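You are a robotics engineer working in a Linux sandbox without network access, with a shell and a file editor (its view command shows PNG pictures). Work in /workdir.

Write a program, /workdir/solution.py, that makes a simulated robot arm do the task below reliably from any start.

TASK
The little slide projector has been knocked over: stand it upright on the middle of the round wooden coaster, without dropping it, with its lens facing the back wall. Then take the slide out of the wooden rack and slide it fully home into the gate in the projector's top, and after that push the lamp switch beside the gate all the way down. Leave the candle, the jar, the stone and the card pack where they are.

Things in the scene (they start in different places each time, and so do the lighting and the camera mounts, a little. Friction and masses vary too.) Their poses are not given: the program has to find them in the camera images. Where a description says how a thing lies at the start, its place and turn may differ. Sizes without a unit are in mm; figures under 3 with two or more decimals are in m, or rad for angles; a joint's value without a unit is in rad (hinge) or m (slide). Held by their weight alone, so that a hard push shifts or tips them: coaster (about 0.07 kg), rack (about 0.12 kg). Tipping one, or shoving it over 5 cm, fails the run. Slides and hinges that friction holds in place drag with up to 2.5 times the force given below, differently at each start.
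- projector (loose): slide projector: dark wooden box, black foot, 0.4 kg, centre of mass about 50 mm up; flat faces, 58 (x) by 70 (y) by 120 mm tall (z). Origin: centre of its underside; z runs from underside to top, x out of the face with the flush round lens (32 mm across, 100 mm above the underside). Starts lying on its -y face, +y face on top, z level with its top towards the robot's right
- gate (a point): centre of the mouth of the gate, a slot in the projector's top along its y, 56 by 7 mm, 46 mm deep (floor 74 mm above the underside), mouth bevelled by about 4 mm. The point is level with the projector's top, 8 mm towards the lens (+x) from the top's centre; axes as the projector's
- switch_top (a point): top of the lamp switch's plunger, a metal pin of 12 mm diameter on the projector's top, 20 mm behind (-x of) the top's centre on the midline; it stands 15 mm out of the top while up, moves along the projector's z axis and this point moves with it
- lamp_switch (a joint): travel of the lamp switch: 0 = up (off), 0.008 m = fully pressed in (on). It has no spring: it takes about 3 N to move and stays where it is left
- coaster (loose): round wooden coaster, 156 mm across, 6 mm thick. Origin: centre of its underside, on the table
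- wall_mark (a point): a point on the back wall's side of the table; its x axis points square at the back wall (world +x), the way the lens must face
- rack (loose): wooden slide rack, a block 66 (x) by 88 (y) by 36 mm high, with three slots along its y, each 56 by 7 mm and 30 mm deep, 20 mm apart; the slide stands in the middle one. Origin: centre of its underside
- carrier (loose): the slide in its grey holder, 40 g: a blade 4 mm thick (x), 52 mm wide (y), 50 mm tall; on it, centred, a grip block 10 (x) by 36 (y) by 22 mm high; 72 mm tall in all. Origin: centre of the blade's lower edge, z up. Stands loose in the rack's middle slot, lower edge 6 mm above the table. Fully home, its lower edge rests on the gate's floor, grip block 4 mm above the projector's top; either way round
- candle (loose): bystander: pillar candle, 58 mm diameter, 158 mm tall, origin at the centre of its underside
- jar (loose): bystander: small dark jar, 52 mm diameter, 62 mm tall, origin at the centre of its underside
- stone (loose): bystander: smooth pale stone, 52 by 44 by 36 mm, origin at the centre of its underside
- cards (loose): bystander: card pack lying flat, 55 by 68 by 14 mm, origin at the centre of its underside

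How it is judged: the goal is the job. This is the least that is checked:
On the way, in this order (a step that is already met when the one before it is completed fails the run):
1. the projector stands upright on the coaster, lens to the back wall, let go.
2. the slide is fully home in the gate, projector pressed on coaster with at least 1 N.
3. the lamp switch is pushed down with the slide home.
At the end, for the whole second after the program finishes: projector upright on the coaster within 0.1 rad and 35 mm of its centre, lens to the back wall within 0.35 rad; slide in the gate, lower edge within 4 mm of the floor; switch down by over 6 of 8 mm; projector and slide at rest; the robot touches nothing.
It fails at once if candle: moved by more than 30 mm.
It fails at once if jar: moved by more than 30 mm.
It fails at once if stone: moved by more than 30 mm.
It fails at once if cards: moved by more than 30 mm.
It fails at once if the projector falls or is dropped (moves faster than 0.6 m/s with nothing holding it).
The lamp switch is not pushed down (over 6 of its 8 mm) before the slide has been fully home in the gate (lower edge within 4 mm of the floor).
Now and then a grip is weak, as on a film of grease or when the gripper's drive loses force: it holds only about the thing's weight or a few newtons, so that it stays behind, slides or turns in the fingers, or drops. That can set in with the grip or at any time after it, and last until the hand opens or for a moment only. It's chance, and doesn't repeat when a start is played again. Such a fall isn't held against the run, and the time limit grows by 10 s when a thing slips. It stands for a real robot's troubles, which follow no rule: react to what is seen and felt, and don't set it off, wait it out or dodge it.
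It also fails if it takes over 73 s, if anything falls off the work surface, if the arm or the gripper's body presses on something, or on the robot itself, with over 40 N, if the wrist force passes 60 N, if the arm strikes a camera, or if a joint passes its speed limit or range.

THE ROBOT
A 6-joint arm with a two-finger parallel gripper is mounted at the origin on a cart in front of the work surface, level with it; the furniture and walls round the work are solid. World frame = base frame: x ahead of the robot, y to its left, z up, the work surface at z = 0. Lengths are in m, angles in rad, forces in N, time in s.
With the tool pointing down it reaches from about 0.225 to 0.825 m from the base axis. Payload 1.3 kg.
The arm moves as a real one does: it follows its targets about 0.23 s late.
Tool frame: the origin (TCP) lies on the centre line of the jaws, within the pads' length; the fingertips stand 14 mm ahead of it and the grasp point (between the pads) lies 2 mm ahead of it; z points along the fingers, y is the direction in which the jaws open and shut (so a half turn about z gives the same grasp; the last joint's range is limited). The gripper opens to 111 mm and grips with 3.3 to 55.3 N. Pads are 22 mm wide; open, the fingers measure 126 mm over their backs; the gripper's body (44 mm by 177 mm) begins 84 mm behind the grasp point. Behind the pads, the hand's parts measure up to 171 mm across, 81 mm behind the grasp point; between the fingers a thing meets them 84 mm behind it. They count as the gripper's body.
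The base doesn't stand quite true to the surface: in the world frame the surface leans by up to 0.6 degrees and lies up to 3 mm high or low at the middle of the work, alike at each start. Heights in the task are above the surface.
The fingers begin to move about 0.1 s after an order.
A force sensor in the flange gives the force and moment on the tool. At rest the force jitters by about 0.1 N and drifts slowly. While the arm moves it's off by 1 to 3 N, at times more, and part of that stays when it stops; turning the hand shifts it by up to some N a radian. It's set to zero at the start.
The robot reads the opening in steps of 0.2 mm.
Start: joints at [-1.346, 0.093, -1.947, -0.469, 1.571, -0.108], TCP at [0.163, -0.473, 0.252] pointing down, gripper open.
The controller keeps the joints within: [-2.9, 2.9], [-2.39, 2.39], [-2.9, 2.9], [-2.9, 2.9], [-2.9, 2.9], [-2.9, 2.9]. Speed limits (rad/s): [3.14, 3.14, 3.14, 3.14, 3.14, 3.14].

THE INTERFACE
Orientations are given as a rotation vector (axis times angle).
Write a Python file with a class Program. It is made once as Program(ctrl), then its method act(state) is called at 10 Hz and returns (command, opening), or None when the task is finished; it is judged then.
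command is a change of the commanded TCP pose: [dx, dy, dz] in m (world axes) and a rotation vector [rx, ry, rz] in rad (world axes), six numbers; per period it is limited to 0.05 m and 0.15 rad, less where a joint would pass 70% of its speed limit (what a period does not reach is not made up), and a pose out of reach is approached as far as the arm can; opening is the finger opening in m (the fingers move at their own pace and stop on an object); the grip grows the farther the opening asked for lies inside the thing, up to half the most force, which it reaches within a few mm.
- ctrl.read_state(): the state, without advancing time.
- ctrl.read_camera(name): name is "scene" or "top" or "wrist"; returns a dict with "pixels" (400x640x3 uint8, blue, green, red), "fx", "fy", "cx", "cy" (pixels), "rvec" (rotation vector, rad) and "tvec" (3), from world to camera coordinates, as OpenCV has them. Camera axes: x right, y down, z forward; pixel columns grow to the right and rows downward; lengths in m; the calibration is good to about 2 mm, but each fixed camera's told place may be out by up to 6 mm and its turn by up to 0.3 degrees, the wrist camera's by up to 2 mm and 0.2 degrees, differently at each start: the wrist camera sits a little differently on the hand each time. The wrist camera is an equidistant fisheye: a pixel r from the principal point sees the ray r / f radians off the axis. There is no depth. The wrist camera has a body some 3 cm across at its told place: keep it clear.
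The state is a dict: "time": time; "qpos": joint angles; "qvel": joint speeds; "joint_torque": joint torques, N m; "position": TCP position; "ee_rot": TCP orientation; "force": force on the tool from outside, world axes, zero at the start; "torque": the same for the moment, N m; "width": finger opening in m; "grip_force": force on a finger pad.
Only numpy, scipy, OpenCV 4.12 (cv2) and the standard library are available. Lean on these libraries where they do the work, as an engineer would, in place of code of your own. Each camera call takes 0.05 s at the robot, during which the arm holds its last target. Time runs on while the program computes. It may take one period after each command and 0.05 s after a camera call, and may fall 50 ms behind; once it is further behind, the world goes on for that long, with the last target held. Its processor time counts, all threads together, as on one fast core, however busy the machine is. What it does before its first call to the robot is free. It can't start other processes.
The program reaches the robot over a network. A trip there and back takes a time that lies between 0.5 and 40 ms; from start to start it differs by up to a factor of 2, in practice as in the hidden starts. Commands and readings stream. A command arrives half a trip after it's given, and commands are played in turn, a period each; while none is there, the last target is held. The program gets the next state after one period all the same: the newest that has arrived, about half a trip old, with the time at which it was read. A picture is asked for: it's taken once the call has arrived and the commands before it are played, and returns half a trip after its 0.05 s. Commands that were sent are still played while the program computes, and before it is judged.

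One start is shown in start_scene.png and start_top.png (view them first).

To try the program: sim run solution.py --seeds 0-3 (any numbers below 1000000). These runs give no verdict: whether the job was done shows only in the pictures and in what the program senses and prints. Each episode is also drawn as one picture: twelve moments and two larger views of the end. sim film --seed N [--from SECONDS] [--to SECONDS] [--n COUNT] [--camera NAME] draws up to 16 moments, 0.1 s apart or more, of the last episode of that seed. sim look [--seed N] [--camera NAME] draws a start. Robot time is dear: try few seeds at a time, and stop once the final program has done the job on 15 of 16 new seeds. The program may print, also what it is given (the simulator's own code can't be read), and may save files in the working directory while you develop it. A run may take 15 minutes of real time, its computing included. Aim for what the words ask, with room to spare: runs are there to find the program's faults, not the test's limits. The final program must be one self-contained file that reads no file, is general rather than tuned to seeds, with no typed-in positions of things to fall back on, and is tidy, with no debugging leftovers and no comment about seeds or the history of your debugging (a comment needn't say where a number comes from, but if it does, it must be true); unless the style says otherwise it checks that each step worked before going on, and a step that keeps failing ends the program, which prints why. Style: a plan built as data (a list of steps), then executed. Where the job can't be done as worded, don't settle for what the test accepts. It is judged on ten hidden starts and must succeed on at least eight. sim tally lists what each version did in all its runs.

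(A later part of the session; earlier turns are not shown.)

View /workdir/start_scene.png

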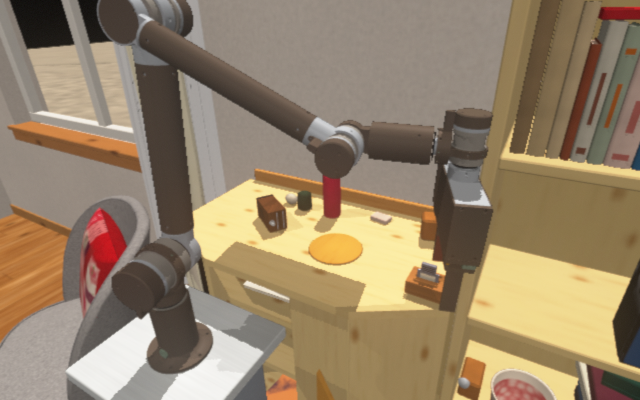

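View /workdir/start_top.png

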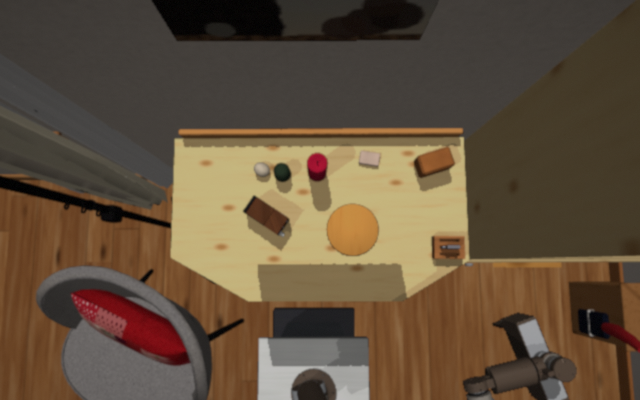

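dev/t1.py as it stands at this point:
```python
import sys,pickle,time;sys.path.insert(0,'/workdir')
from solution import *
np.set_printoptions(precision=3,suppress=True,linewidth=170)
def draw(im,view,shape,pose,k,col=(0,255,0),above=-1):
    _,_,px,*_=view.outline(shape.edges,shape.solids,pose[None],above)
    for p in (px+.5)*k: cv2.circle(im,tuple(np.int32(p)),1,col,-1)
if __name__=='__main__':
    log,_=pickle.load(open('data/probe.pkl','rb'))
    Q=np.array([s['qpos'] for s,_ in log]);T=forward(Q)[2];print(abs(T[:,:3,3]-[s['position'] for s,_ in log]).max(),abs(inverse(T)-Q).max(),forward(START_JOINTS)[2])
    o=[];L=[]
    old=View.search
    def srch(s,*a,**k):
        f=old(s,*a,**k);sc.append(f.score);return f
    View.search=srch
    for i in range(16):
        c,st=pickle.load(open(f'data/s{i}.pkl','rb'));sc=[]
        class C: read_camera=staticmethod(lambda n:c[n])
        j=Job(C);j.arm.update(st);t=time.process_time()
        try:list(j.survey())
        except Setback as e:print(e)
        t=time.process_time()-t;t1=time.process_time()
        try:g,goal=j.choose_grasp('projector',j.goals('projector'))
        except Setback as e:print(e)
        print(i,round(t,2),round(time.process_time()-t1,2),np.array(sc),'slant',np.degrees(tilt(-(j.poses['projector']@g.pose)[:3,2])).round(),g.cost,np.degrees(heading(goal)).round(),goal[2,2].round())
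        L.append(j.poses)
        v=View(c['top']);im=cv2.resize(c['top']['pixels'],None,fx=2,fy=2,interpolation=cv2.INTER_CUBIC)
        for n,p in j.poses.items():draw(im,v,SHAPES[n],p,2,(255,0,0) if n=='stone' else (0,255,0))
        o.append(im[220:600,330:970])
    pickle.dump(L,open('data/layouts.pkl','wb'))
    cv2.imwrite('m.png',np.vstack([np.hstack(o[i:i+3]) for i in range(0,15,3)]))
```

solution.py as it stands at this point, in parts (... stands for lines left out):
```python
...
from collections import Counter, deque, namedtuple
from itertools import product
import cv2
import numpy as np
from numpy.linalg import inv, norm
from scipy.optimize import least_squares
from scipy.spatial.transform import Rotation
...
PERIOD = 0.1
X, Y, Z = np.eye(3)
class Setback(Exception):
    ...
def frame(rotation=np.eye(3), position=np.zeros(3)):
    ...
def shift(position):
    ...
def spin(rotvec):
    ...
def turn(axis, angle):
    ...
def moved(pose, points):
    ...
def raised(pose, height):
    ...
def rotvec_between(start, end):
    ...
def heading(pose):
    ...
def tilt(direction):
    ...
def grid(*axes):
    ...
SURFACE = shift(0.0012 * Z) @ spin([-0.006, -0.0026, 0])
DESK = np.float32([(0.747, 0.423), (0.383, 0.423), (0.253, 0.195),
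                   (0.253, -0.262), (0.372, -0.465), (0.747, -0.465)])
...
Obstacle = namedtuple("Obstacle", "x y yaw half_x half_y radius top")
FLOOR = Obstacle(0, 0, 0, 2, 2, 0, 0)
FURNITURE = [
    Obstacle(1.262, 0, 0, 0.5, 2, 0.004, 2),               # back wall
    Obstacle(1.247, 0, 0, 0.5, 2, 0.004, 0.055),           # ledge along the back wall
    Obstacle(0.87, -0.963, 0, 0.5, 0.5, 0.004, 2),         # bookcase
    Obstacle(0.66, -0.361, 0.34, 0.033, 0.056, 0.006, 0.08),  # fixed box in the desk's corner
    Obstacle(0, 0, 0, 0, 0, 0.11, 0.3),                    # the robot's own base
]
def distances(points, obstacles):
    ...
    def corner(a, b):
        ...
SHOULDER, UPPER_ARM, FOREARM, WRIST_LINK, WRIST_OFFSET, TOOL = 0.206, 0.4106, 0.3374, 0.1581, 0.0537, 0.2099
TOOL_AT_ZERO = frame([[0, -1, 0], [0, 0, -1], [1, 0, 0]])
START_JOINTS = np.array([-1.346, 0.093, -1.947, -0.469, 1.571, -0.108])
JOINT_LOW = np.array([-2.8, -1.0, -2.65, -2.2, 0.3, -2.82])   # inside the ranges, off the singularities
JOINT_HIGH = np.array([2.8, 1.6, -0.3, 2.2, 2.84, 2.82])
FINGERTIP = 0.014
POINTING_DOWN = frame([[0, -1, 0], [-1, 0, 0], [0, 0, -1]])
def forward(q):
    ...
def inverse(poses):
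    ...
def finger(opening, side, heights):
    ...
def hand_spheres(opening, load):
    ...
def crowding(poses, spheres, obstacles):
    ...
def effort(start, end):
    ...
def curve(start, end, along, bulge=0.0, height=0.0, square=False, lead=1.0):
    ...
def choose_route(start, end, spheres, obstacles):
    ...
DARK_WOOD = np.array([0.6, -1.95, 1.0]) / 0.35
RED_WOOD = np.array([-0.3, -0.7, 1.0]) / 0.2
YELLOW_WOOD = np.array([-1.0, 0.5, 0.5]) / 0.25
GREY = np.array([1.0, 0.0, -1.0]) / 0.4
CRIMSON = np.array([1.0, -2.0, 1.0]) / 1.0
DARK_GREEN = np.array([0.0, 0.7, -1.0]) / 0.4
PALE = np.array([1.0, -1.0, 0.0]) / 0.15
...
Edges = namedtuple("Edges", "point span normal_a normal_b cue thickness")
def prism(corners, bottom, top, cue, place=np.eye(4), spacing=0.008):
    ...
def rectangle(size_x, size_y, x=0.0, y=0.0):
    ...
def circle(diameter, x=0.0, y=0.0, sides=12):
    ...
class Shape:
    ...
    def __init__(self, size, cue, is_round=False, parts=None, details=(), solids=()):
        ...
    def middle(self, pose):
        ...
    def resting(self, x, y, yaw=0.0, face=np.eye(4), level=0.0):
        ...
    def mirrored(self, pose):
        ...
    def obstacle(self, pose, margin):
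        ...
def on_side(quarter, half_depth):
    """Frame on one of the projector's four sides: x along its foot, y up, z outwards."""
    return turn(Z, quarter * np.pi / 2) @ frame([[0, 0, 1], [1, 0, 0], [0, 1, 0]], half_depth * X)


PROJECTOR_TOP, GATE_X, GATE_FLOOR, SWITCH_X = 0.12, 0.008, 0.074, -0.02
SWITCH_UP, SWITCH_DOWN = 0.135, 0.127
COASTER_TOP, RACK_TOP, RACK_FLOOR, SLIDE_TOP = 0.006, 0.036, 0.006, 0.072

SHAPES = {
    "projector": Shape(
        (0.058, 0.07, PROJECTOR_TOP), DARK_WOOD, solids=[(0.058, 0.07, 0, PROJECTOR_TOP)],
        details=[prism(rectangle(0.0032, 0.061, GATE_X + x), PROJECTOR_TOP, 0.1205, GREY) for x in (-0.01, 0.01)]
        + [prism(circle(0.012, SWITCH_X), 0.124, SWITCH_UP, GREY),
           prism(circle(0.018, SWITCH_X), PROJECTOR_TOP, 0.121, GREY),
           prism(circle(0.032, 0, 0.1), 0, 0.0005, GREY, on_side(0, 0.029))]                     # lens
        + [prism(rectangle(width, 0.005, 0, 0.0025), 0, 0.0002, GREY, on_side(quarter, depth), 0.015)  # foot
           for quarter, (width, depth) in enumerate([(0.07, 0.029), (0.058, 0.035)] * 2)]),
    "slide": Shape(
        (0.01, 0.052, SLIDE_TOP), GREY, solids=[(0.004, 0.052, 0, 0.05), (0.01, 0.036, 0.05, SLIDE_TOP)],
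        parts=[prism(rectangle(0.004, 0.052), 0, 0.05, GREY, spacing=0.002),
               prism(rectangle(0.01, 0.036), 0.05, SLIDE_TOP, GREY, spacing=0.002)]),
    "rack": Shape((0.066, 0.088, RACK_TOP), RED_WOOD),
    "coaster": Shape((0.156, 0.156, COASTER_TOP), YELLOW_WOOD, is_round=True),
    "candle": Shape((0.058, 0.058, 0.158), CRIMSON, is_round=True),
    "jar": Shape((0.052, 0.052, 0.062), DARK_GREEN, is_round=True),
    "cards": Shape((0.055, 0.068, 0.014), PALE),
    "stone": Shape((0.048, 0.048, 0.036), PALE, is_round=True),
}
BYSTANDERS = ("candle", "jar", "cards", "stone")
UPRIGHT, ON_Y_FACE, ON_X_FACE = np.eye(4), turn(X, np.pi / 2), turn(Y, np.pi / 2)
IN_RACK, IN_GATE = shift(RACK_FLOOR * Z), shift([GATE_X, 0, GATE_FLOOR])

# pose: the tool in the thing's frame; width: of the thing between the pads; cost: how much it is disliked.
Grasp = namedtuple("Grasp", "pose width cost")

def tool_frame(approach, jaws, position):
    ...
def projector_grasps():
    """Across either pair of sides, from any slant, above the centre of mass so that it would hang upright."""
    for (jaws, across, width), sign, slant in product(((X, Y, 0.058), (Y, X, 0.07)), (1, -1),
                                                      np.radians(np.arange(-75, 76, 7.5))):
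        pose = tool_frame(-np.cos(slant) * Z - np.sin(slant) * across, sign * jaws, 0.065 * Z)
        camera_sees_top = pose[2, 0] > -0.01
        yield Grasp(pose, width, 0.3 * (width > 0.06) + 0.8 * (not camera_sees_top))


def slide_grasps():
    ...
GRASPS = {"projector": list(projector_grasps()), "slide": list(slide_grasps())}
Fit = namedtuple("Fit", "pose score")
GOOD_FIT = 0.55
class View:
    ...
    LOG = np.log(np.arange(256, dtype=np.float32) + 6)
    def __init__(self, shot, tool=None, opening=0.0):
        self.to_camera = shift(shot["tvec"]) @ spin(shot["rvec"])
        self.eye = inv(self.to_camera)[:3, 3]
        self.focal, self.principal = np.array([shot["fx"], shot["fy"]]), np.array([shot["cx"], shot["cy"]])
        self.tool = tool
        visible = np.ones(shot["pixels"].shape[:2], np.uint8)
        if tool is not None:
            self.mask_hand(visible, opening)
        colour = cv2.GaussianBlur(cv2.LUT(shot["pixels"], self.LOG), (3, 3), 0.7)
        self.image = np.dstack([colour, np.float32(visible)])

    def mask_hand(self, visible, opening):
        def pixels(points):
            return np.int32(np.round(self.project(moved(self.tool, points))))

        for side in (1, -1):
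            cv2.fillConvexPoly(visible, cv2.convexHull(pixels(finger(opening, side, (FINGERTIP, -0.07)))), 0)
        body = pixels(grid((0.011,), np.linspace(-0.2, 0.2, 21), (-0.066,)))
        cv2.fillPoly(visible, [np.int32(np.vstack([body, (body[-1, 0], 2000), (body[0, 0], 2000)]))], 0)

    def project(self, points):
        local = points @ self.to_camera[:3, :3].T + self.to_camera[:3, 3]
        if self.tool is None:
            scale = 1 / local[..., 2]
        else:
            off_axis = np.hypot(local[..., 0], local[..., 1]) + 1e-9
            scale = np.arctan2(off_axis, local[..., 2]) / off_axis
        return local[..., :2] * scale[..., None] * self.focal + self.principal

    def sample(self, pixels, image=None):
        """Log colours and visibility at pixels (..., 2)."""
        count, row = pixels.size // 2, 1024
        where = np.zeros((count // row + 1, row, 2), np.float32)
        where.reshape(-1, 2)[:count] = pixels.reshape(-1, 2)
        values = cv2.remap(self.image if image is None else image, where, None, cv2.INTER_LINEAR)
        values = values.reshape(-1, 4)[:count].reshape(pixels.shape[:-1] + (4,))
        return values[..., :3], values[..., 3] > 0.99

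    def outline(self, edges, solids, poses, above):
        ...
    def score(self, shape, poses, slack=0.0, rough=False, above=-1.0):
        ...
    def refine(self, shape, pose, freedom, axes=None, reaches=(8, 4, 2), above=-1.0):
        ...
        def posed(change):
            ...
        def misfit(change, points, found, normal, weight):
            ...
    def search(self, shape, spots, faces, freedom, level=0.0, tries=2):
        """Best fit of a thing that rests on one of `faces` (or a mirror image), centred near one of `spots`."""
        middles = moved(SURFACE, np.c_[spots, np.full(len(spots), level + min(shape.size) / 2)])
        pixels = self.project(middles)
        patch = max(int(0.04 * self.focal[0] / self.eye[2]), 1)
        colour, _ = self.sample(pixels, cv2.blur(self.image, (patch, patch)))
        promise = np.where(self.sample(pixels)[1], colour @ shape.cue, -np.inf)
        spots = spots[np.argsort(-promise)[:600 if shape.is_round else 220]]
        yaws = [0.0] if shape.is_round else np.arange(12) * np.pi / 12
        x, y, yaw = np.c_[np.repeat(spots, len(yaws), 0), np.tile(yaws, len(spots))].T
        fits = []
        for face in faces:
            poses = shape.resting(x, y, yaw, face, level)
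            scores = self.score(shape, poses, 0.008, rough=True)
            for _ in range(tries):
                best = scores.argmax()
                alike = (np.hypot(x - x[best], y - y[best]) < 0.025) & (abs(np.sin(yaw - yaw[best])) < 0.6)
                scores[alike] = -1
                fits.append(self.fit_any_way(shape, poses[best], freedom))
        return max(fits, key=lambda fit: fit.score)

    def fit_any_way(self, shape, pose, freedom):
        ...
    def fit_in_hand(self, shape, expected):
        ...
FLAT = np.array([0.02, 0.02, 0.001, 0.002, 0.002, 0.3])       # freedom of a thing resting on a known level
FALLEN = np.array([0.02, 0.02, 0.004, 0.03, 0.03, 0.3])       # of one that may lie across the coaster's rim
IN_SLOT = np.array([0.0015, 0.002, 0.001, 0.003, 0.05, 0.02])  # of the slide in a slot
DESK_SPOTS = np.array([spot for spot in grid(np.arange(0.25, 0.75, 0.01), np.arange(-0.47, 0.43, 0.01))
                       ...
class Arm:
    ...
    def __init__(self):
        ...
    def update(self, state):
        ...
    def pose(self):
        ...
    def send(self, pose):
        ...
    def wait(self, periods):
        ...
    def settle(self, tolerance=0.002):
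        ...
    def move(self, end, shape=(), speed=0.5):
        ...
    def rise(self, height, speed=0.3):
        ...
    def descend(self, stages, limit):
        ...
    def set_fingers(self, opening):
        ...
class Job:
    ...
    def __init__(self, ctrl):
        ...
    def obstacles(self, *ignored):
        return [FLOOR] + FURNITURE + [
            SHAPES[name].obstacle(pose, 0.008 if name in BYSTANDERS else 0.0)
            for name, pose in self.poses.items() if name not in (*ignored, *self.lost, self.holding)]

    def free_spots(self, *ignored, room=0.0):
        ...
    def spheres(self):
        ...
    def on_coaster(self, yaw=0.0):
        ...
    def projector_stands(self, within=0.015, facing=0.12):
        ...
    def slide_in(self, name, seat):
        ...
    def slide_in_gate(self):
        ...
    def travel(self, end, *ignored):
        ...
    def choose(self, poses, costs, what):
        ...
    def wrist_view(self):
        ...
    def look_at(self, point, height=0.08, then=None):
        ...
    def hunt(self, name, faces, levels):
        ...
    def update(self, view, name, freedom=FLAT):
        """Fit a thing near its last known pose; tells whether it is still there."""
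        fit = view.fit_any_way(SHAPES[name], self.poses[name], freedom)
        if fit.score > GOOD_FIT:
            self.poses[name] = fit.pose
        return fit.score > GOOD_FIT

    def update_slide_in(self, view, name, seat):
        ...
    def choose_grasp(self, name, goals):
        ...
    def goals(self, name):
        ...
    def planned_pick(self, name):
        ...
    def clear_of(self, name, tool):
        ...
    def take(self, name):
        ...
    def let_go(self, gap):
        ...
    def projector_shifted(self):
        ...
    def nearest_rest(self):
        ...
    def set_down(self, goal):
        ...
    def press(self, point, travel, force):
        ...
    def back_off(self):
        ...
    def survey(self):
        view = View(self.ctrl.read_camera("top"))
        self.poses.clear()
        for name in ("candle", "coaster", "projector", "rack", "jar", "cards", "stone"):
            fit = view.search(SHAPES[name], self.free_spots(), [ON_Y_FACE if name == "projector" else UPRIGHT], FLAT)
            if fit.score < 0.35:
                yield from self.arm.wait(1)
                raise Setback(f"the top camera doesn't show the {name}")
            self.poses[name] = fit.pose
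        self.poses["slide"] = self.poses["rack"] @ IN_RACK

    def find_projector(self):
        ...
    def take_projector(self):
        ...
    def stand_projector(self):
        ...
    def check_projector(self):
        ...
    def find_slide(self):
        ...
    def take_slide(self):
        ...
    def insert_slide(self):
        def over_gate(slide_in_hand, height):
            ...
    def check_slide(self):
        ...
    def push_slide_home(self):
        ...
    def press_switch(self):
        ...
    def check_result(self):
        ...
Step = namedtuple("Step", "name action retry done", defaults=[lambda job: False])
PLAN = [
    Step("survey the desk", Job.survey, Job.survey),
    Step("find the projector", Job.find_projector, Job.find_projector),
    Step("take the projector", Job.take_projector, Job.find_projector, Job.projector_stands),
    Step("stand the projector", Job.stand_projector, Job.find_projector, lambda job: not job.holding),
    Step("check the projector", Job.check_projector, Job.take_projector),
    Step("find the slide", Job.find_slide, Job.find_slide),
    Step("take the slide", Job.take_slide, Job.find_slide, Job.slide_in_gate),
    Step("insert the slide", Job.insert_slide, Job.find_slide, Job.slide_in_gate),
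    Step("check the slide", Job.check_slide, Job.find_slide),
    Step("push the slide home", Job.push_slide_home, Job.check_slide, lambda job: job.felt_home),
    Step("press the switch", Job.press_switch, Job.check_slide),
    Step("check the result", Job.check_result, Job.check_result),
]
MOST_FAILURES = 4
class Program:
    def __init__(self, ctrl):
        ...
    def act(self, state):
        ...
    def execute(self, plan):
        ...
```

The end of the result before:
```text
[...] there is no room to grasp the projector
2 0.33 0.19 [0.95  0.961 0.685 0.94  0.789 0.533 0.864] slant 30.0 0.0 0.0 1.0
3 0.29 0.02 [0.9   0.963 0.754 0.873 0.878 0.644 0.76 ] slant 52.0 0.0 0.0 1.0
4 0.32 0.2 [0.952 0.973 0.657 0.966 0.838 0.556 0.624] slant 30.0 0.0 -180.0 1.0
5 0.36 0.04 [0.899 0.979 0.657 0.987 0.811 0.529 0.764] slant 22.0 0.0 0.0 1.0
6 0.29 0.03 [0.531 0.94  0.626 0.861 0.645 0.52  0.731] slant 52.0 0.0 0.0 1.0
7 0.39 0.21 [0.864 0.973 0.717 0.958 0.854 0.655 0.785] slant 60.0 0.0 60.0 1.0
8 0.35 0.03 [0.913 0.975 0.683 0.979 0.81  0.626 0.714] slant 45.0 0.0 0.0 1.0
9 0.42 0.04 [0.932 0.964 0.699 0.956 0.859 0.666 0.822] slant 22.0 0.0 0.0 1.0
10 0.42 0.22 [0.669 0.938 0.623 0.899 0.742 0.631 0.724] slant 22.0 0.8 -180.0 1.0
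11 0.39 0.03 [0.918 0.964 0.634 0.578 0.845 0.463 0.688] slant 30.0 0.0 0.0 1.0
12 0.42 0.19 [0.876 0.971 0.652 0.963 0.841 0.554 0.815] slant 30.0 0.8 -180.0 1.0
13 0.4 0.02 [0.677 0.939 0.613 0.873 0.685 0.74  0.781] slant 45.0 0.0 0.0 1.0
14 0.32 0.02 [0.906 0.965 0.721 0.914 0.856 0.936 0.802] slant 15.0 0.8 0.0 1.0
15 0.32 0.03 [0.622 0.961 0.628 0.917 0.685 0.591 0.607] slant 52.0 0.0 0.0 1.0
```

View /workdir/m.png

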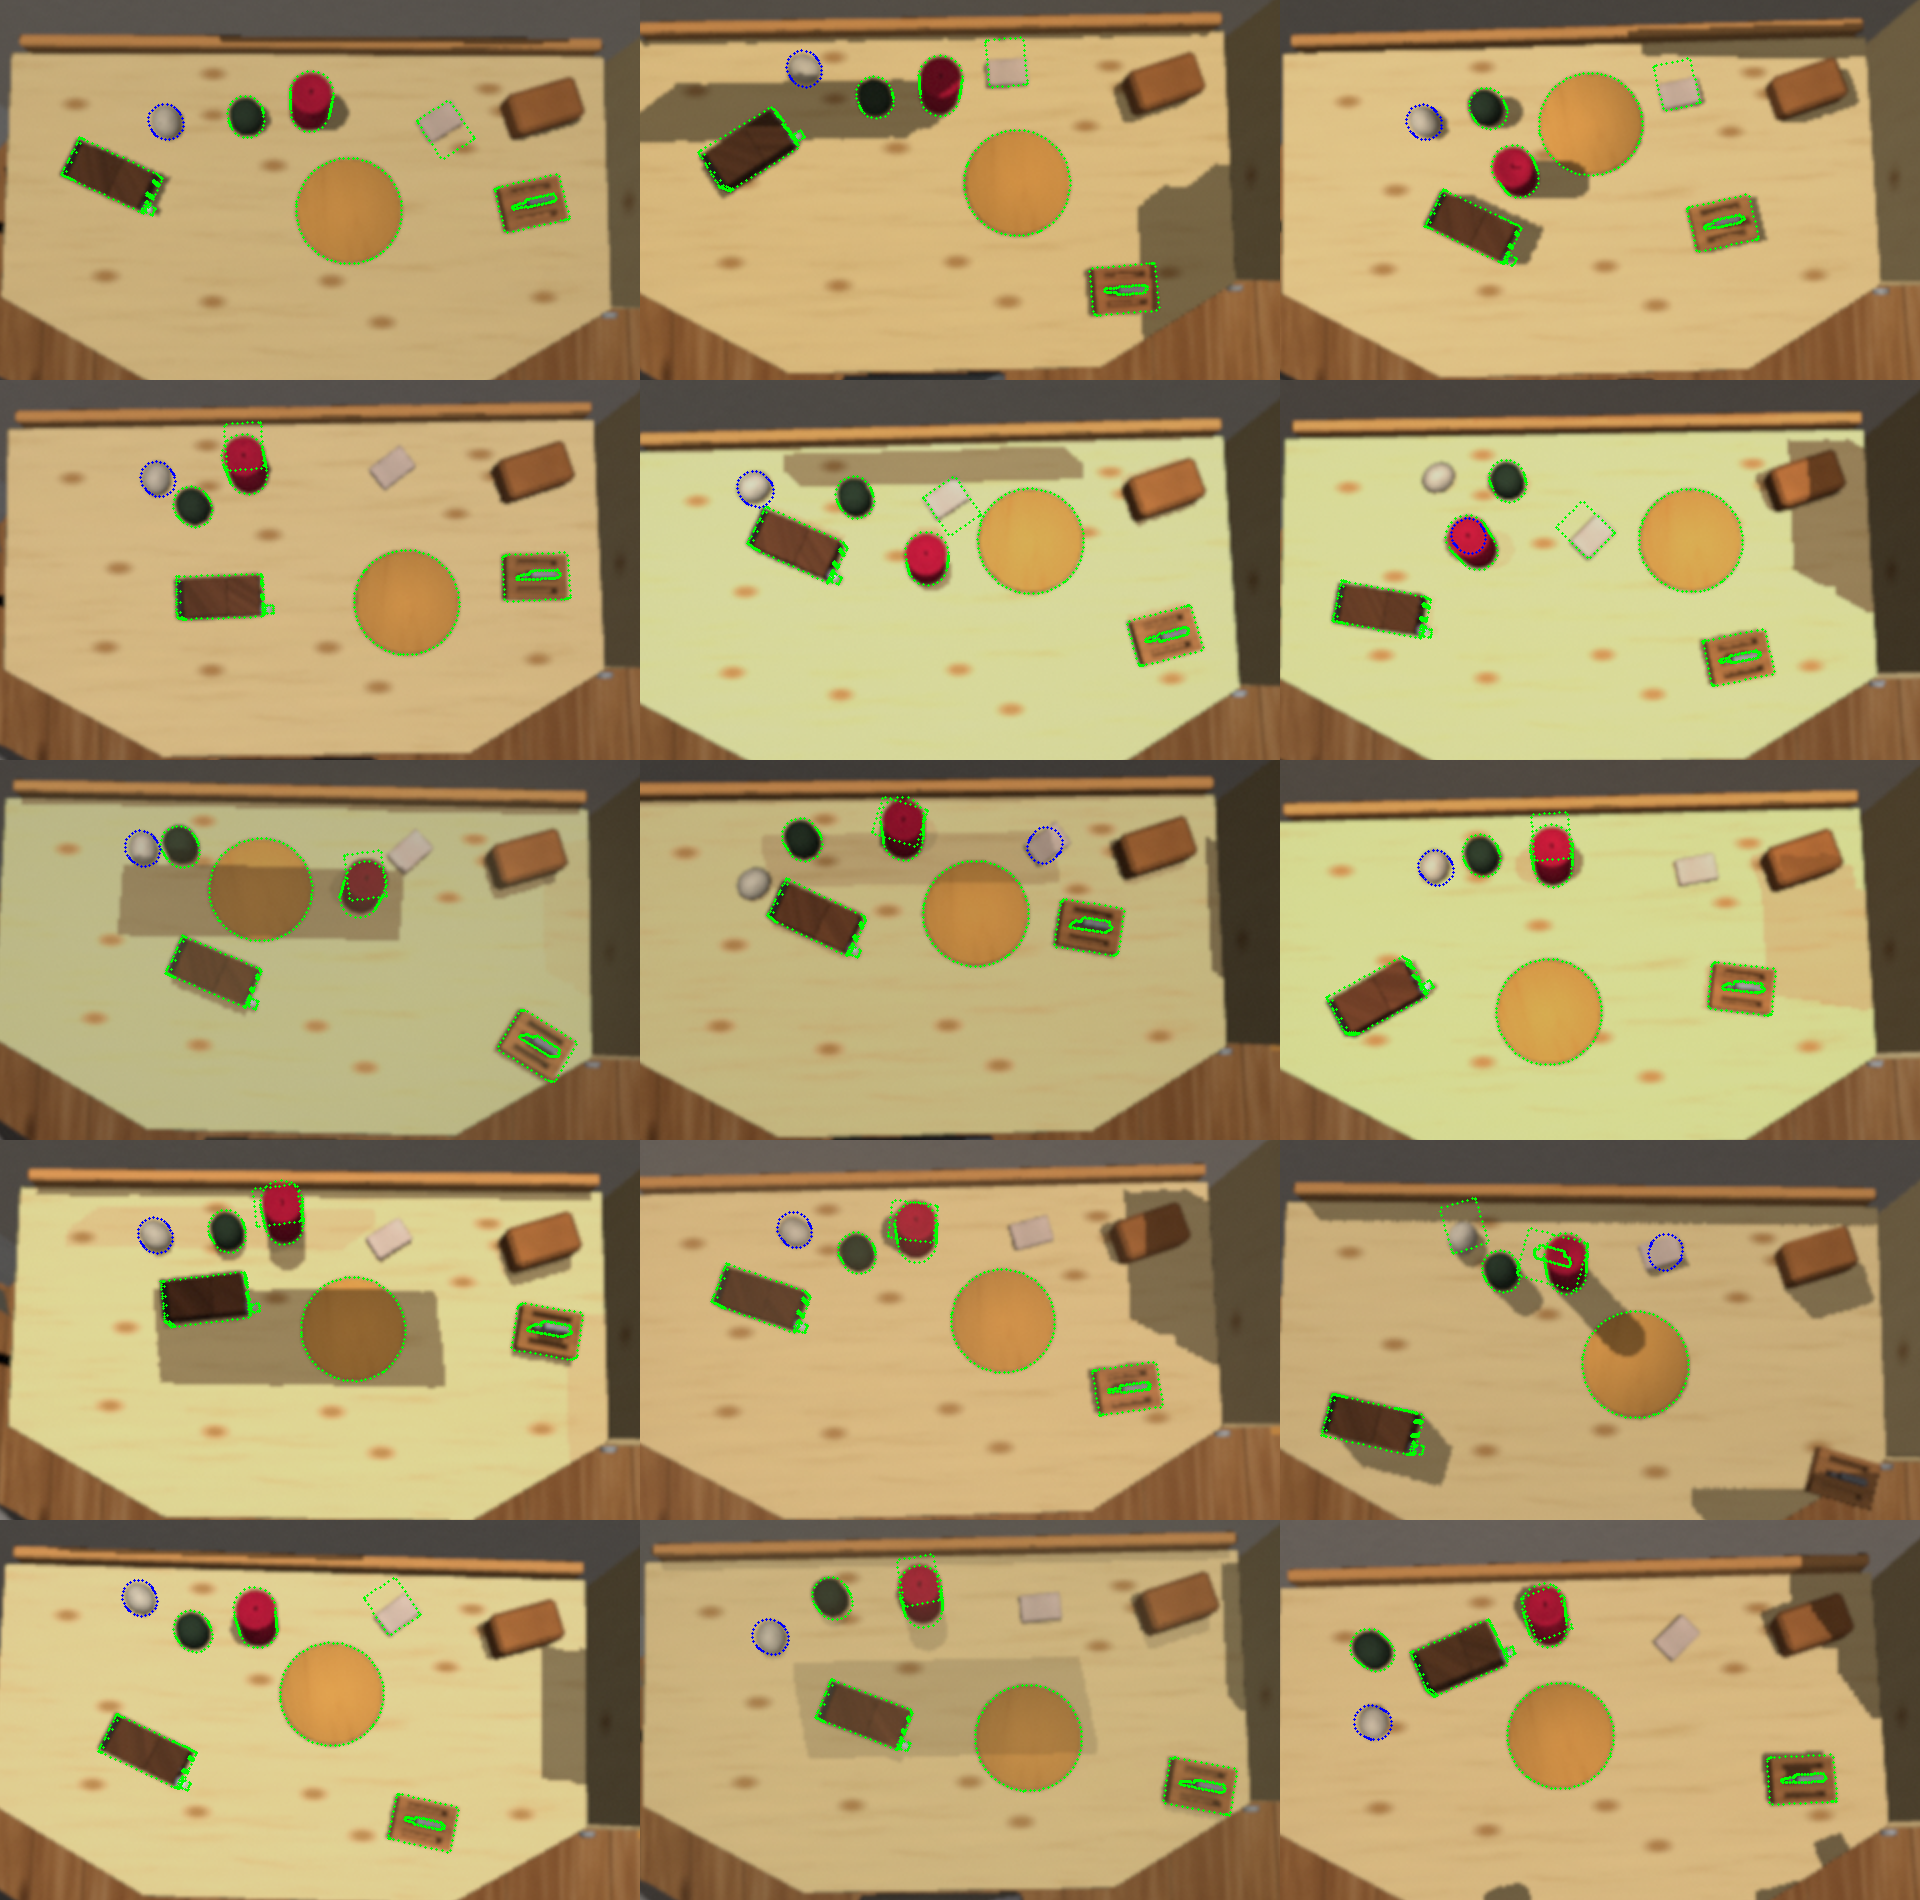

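```bash
cd /workdir; python3 - <<'E'
s=open('solution.py').read()
s=s.replace('''    def project(self, points):''','''    def cover(self, shape, pose):
        """Hide a thing that has been found, so that it can't be taken for another."""
        hull = cv2.convexHull(np.int32(np.round(self.project(moved(pose, shape.edges.point)))))
        self.image = cv2.fillConvexPoly(self.image, hull, 0)

    def project(self, points):''')
s=s.replace('''        colour, _ = self.sample(pixels, cv2.blur(self.image, (patch, patch)))
        promise = np.where(self.sample(pixels)[1], colour @ shape.cue, -np.inf)''','''        promise = np.where(seen, colour @ shape.cue, -np.inf)''')
s=s.replace('''        pixels = self.project(middles)
        patch = max(int(0.04 * self.focal[0] / self.eye[2]), 1)
''','''        colour, seen = self.sample(self.project(middles))
''')
s=s.replace("def sample(self, pixels, image=None)","def sample(self, pixels)").replace("self.image if image is None else image","self.image")
s=s.replace("self.image = cv2.fillConvexPoly(self.image, hull, 0)","cv2.fillConvexPoly(self.image, hull, 0)")
s=s.replace('''            self.poses[name] = fit.pose
        self.poses["slide"] =''','''            self.poses[name] = fit.pose
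            view.cover(SHAPES[name], fit.pose)
        self.poses["slide"] =''')
s=s.replace('''"cards": Shape((0.055, 0.068, 0.014), PALE),''','''"cards": Shape((0.042, 0.055, 0.014), PALE),    # as it shows in pictures; MARGINS makes up the rest''')
s=s.replace('''BYSTANDERS = ("candle", "jar", "cards", "stone")''','''MARGINS = {"candle": 0.005, "jar": 0.005, "stone": 0.007, "cards": 0.012}''')
s=s.replace('0.008 if name in BYSTANDERS else 0.0','MARGINS.get(name, 0.0)')
s=s.replace("np.arange(-75, 76, 7.5)","np.arange(-135, 136, 7.5)")
s=s.replace("600 if shape.is_round else 220","600 if shape.is_round else 300")
open('solution.py','w').write(s)
E
export OMP_NUM_THREADS=1; python3 dev/t1.py; cat > dev/t2.py <<'E'
import sys,pickle;sys.path.insert(0,'/workdir')
from solution import *
np.set_printoptions(precision=3,suppress=True,linewidth=200)
L=pickle.load(open('data/layouts.pkl','rb'))
for i in map(int,sys.argv[1:]):
    j=Job(None);j.poses=L[i];print(i,{k:SHAPES[k].middle(v)[:2] for k,v in L[i].items()})
    names=np.array(['floor','wall','ledge','case','box','base']+[n for n in j.poses if n!='projector'])
    for g in GRASPS['projector']:
        pick,place=j.poses['projector']@g.pose,j.on_coaster()@g.pose
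        sl=tilt(-np.array([pick,place])[:,:3,2])
        if sl.max()>1.35:continue
        sp=hand_spheres(g.width+.03,np.zeros((0,3)));o=j.obstacles('projector');t=''
        for T in(pick,place):
            d=(distances(moved(T,sp[:,:3]),o)-sp[:,3:]);r=d.min(0);k=np.argsort(r)[:2]
            t+=f' | {crowding(np.array([T,raised(T,.07)]),sp,o)} {names[k]} {r[k]}'
        print(np.degrees(sl[0]).round(),g.cost,t)
E
python3 dev/t2.py 2 4 10 12
```

View /workdir/m.png

```text
0.0001743143185583551 9.43689570931383e-16 [[ 0.327 -0.945  0.     0.163]
 [-0.945 -0.327  0.    -0.473]
 [-0.    -0.    -1.     0.252]
 [ 0.     0.     0.     1.   ]]
0 0.43 0.03 [0.933 0.962 0.717 0.917 0.884 0.946 0.872] slant 45.0 0.0 0.0 1.0
1 0.34 0.02 [0.887 0.962 0.692 0.947 0.859 0.934 0.807] slant 30.0 0.0 0.0 1.0
2 0.33 0.26 [0.95  0.961 0.685 0.94  0.789 0.941 0.864] slant 38.0 0.0 0.0 0.0
3 0.46 0.03 [0.9   0.963 0.754 0.892 0.878 0.944 0.76 ] slant 52.0 0.0 0.0 1.0
4 0.49 0.23 [0.952 0.973 0.657 0.963 0.838 0.927 0.687] slant 30.0 0.0 -180.0 1.0
5 0.51 0.04 [0.899 0.979 0.657 0.987 0.811 0.93  0.64 ] slant 22.0 0.0 0.0 1.0
6 0.46 0.03 [0.531 0.94  0.626 0.876 0.645 0.917 0.765] slant 52.0 0.0 0.0 1.0
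7 0.5 0.22 [0.864 0.973 0.717 0.958 0.854 0.947 0.728] slant 45.0 0.0 30.0 1.0
8 0.49 0.03 [0.913 0.976 0.683 0.979 0.81  0.947 0.714] slant 45.0 0.0 0.0 1.0
9 0.5 0.03 [0.932 0.964 0.699 0.948 0.859 0.951 0.822] slant 22.0 0.0 0.0 1.0
10 0.47 0.09 [0.669 0.938 0.623 0.899 0.742 0.928 0.724] slant 52.0 0.0 0.0 1.0
11 0.49 0.03 [0.918 0.964 0.634 0.361 0.845 0.944 0.832] slant 30.0 0.0 0.0 1.0
12 0.51 0.24 [0.876 0.972 0.652 0.963 0.841 0.938 0.815] slant 30.0 0.8 -180.0 1.0
13 0.47 0.03 [0.677 0.939 0.613 0.856 0.685 0.929 0.781] slant 45.0 0.0 0.0 1.0
14 0.47 0.03 [0.906 0.965 0.721 0.913 0.856 0.948 0.802] slant 15.0 0.8 0.0 1.0
15 0.48 0.03 [0.622 0.961 0.628 0.917 0.685 0.884 0.607] slant 52.0 0.0 0.0 1.0
2 {'candle': array([0.549, 0.069]), 'coaster': array([ 0.629, -0.04 ]), 'projector': array([0.476, 0.135]), 'rack': array([ 0.472, -0.229]), 'jar': array([0.651, 0.112]), 'cards': array([ 0.67 , -0.176]), 'stone': array([0.636, 0.209]), 'slide': array([ 0.472, -0.229])}
75.0 0.8  | [inf inf] ['candle' 'floor'] [0.008 0.022] | [0.184 0.   ] ['candle' 'wall'] [0.024 0.036]
67.0 0.8  | [inf inf] ['candle' 'floor'] [0.007 0.021] | [2.09 0.  ] ['candle' 'wall'] [0.008 0.036]
60.0 0.8  | [  inf 5.088] ['candle' 'floor'] [-0.    0.02] | [inf  0.] ['candle' 'wall'] [-0.004  0.036]
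52.0 0.8  | [  inf 3.478] ['candle' 'floor'] [-0.008  0.019] | [  inf 0.141] ['candle' 'wall'] [-0.015  0.036]
45.0 0.8  | [  inf 2.504] ['candle' 'floor'] [-0.017  0.019] | [  inf 1.111] ['candle' 'jar'] [-0.028  0.027]
37.0 0.8  | [  inf 2.469] ['candle' 'floor'] [-0.026  0.018] | [  inf 2.962] ['candle' 'jar'] [-0.03   0.006]
30.0 0.8  | [  inf 3.906] ['candle' 'floor'] [-0.031  0.019] | [inf inf] ['candle' 'jar'] [-0.028 -0.016]
22.0 0.8  | [  inf 3.429] ['candle' 'floor'] [-0.026  0.019] | [inf inf] ['jar' 'candle'] [-0.037 -0.029]
15.0 0.8  | [ inf 2.42] ['candle' 'floor'] [-0.017  0.02 ] | [inf inf] ['jar' 'candle'] [-0.04 -0.03]
75.0 0.0  | [inf inf] ['floor' 'candle'] [-0.027  0.008] | [0.184 0.   ] ['candle' 'wall'] [0.024 0.036]
67.0 0.0  | [inf inf] ['floor' 'candle'] [-0.005  0.007] | [2.09 0.  ] ['candle' 'wall'] [0.008 0.036]
60.0 0.0  | [  inf 5.088] ['candle' 'floor'] [-0.     0.017] | [inf  0.] ['candle' 'wall'] [-0.004  0.036]
52.0 0.0  | [  inf 3.478] ['candle' 'floor'] [-0.008  0.019] | [  inf 0.141] ['candle' 'wall'] [-0.015  0.036]
45.0 0.0  | [  inf 2.504] ['candle' 'floor'] [-0.017  0.019] | [  inf 1.111] ['candle' 'wall'] [-0.028  0.036]
37.0 0.0  | [  inf 2.469] ['candle' 'floor'] [-0.026  0.018] | [  inf 2.962] ['candle' 'wall'] [-0.03   0.036]
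30.0 0.0  | [  inf 3.906] ['candle' 'floor'] [-0.031  0.019] | [inf inf] ['candle' 'wall'] [-0.028  0.036]
22.0 0.0  | [  inf 3.429] ['candle' 'floor'] [-0.026  0.019] | [inf inf] ['candle' 'jar'] [-0.029  0.023]
15.0 0.0  | [ inf 2.42] ['candle' 'floor'] [-0.017  0.02 ] | [inf inf] ['candle' 'jar'] [-0.03   0.001]
4 {'candle': array([ 0.556, -0.012]), 'coaster': array([ 0.588, -0.165]), 'projector': array([0.587, 0.171]), 'rack': array([ 0.443, -0.35 ]), 'jar': array([0.656, 0.089]), 'cards': array([ 0.655, -0.044]), 'stone': array([0.675, 0.235]), 'slide': array([ 0.443, -0.35 ])}
75.0 0.8  | [inf inf] ['candle' 'jar'] [-0.026  0.006] | [1.434 0.   ] ['candle' 'coaster'] [0.012 0.048]
67.0 0.8  | [inf inf] ['candle' 'jar'] [-0.025  0.01 ] | [inf  0.] ['candle' 'coaster'] [-0.006  0.047]
60.0 0.8  | [inf inf] ['candle' 'jar'] [-0.025  0.008] | [inf  0.] ['candle' 'coaster'] [-0.02   0.047]
52.0 0.8  | [ inf 1.89] ['candle' 'jar'] [-0.025  0.004] | [  inf 0.233] ['candle' 'coaster'] [-0.02   0.047]
45.0 0.8  | [  inf 0.007] ['candle' 'jar'] [-0.014  0.005] | [  inf 3.299] ['candle' 'coaster'] [-0.019  0.047]
37.0 0.8  | [3.886 0.   ] ['candle' 'jar'] [0.006 0.013] | [inf inf] ['candle' 'coaster'] [-0.034  0.047]
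30.0 0.8  | [1.399 0.   ] ['jar' 'floor'] [0.013 0.019] | [inf inf] ['candle' 'cards'] [-0.05   0.033]
22.0 0.8  | [1.027 0.   ] ['jar' 'floor'] [0.015 0.019] | [inf inf] ['candle' 'cards'] [-0.049  0.016]
15.0 0.8  | [0.701 0.   ] ['jar' 'floor'] [0.017 0.02 ] | [inf inf] ['candle' 'cards'] [-0.046  0.002]
75.0 0.0  | [inf inf] ['floor' 'candle'] [-0.027 -0.026] | [0. 0.] ['coaster' 'floor'] [0.048 0.058]
67.0 0.0  | [inf inf] ['candle' 'floor'] [-0.025 -0.005] | [0. 0.] ['candle' 'coaster'] [0.042 0.047]
60.0 0.0  | [inf inf] ['candle' 'jar'] [-0.025  0.008] | [0.263 0.   ] ['candle' 'coaster'] [0.022 0.047]
52.0 0.0  | [  inf 3.047] ['candle' 'jar'] [-0.025  0.004] | [3.168 0.   ] ['candle' 'coaster'] [0.003 0.047]
45.0 0.0  | [  inf 2.858] ['candle' 'jar'] [-0.014  0.005] | [inf  0.] ['candle' 'coaster'] [-0.015  0.047]
37.0 0.0  | [3.886 1.928] ['candle' 'jar'] [0.006 0.013] | [inf  0.] ['candle' 'coaster'] [-0.034  0.047]
30.0 0.0  | [2.944 0.236] ['candle' 'jar'] [0.011 0.013] | [  inf 1.125] ['candle' 'coaster'] [-0.05   0.048]
22.0 0.0  | [1.767 0.   ] ['jar' 'candle'] [0.015 0.017] | [inf inf] ['candle' 'coaster'] [-0.049  0.049]
15.0 0.0  | [0.751 0.   ] ['jar' 'floor'] [0.017 0.02 ] | [inf inf] ['candle' 'jar'] [-0.046  0.03 ]
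10 {'candle': array([ 0.66 , -0.011]), 'coaster': array([ 0.539, -0.137]), 'projector': array([0.577, 0.217]), 'rack': array([ 0.432, -0.316]), 'jar': array([0.642, 0.077]), 'cards': array([ 0.671, -0.185]), 'stone': array([0.683, 0.171]), 'slide': array([ 0.431, -0.316])}
75.0 0.8  | [inf inf] ['jar' 'floor'] [-0.006  0.022] | [0. 0.] ['candle' 'coaster'] [0.044 0.048]
67.0 0.8  | [  inf 0.525] ['jar' 'floor'] [-0.008  0.021] | [0. 0.] ['candle' 'coaster'] [0.03  0.047]
60.0 0.8  | [inf  0.] ['jar' 'floor'] [-0.004  0.02 ] | [0.659 0.   ] ['candle' 'coaster'] [0.018 0.047]
52.0 0.8  | [4.28 0.  ] ['jar' 'floor'] [-0.001  0.019] | [1.954 0.   ] ['candle' 'coaster'] [0.009 0.046]
45.0 0.8  | [2.468 0.   ] ['jar' 'floor'] [0.006 0.018] | [3.939 0.001] ['candle' 'coaster'] [0.    0.047]
37.0 0.8  | [0.798 0.   ] ['jar' 'floor'] [0.017 0.018] | [  inf 0.324] ['candle' 'coaster'] [-0.002  0.047]
30.0 0.8  | [0.044 0.   ] ['floor' 'jar'] [0.018 0.027] | [  inf 1.198] ['candle' 'jar'] [-0.004  0.045]
22.0 0.8  | [0. 0.] ['floor' 'stone'] [0.019 0.032] | [  inf 4.891] ['candle' 'floor'] [-0.005  0.031]
15.0 0.8  | [0. 0.] ['floor' 'stone'] [0.02  0.033] | [inf inf] ['candle' 'floor'] [-0.006  0.009]
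75.0 0.0  | [inf inf] ['floor' 'jar'] [-0.027 -0.006] | [0. 0.] ['candle' 'coaster'] [0.044 0.048]
67.0 0.0  | [  inf 0.525] ['jar' 'floor'] [-0.008 -0.005] | [0. 0.] ['candle' 'coaster'] [0.03  0.047]
60.0 0.0  | [inf  0.] ['jar' 'floor'] [-0.004  0.017] | [0.659 0.   ] ['candle' 'coaster'] [0.018 0.047]
52.0 0.0  | [4.28 0.  ] ['jar' 'floor'] [-0.001  0.019] | [1.954 0.   ] ['candle' 'coaster'] [0.009 0.046]
45.0 0.0  | [2.468 0.   ] ['jar' 'floor'] [0.006 0.018] | [3.939 0.001] ['candle' 'coaster'] [0.    0.047]
37.0 0.0  | [0.798 0.   ] ['jar' 'floor'] [0.017 0.018] | [  inf 0.324] ['candle' 'coaster'] [-0.002  0.047]
30.0 0.0  | [0.044 0.   ] ['floor' 'jar'] [0.018 0.027] | [  inf 1.198] ['candle' 'coaster'] [-0.004  0.048]
22.0 0.0  | [0. 0.] ['floor' 'stone'] [0.019 0.032] | [  inf 4.891] ['candle' 'jar'] [-0.005  0.048]
15.0 0.0  | [0. 0.] ['floor' 'stone'] [0.02  0.033] | [inf inf] ['candle' 'jar'] [-0.006  0.03 ]
12 {'candle': array([0.656, 0.038]), 'coaster': array([ 0.56 , -0.075]), 'projector': array([0.464, 0.191]), 'rack': array([ 0.371, -0.213]), 'jar': array([0.644, 0.133]), 'cards': array([ 0.683, -0.172]), 'stone': array([0.696, 0.216]), 'slide': array([ 0.371, -0.212])}
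75.0 0.8  | [inf inf] ['floor' 'coaster'] [0.022 0.055] | [0.039 0.   ] ['candle' 'coaster'] [0.027 0.048]
67.0 0.8  | [inf inf] ['floor' 'coaster'] [0.02  0.072] | [1.542 0.   ] ['candle' 'coaster'] [0.011 0.047]
60.0 0.8  | [inf inf] ['floor' 'coaster'] [0.019 0.085] | [inf  0.] ['candle' 'coaster'] [-0.004  0.047]
52.0 0.8  | [  inf 0.559] ['floor' 'jar'] [0.019 0.096] | [  inf 0.073] ['candle' 'coaster'] [-0.015  0.046]
45.0 0.8  | [0.79  0.091] ['floor' 'jar'] [0.018 0.093] | [  inf 0.959] ['candle' 'coaster'] [-0.024  0.047]
37.0 0.8  | [0.077 0.04 ] ['floor' 'jar'] [0.018 0.09 ] | [  inf 2.874] ['candle' 'jar'] [-0.03   0.036]
30.0 0.8  | [0.003 0.002] ['floor' 'jar'] [0.018 0.088] | [inf inf] ['candle' 'jar'] [-0.03   0.026]
22.0 0.8  | [0. 0.] ['floor' 'jar'] [0.019 0.086] | [inf inf] ['candle' 'jar'] [-0.028  0.025]
15.0 0.8  | [0. 0.] ['floor' 'jar'] [0.02  0.084] | [inf inf] ['candle' 'floor'] [-0.03   0.009]
75.0 0.0  | [inf inf] ['floor' 'coaster'] [-0.027  0.055] | [0.039 0.   ] ['candle' 'coaster'] [0.027 0.048]
67.0 0.0  | [inf inf] ['floor' 'coaster'] [-0.005  0.072] | [1.542 0.   ] ['candle' 'coaster'] [0.011 0.047]
60.0 0.0  | [inf inf] ['floor' 'coaster'] [0.017 0.085] | [inf  0.] ['candle' 'coaster'] [-0.004  0.047]
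52.0 0.0  | [  inf 0.559] ['floor' 'jar'] [0.019 0.096] | [  inf 0.073] ['candle' 'coaster'] [-0.015  0.046]
45.0 0.0  | [0.79  0.091] ['floor' 'jar'] [0.018 0.093] | [  inf 0.959] ['candle' 'coaster'] [-0.024  0.047]
37.0 0.0  | [0.077 0.04 ] ['floor' 'jar'] [0.018 0.09 ] | [  inf 2.874] ['candle' 'coaster'] [-0.03   0.047]
30.0 0.0  | [0.003 0.002] ['floor' 'jar'] [0.018 0.088] | [inf inf] ['candle' 'coaster'] [-0.03   0.048]
22.0 0.0  | [0. 0.] ['floor' 'jar'] [0.019 0.086] | [inf inf] ['candle' 'jar'] [-0.028  0.044]
15.0 0.0  | [0. 0.] ['floor' 'jar'] [0.02  0.084] | [inf inf] ['candle' 'jar'] [-0.03   0.024]
```

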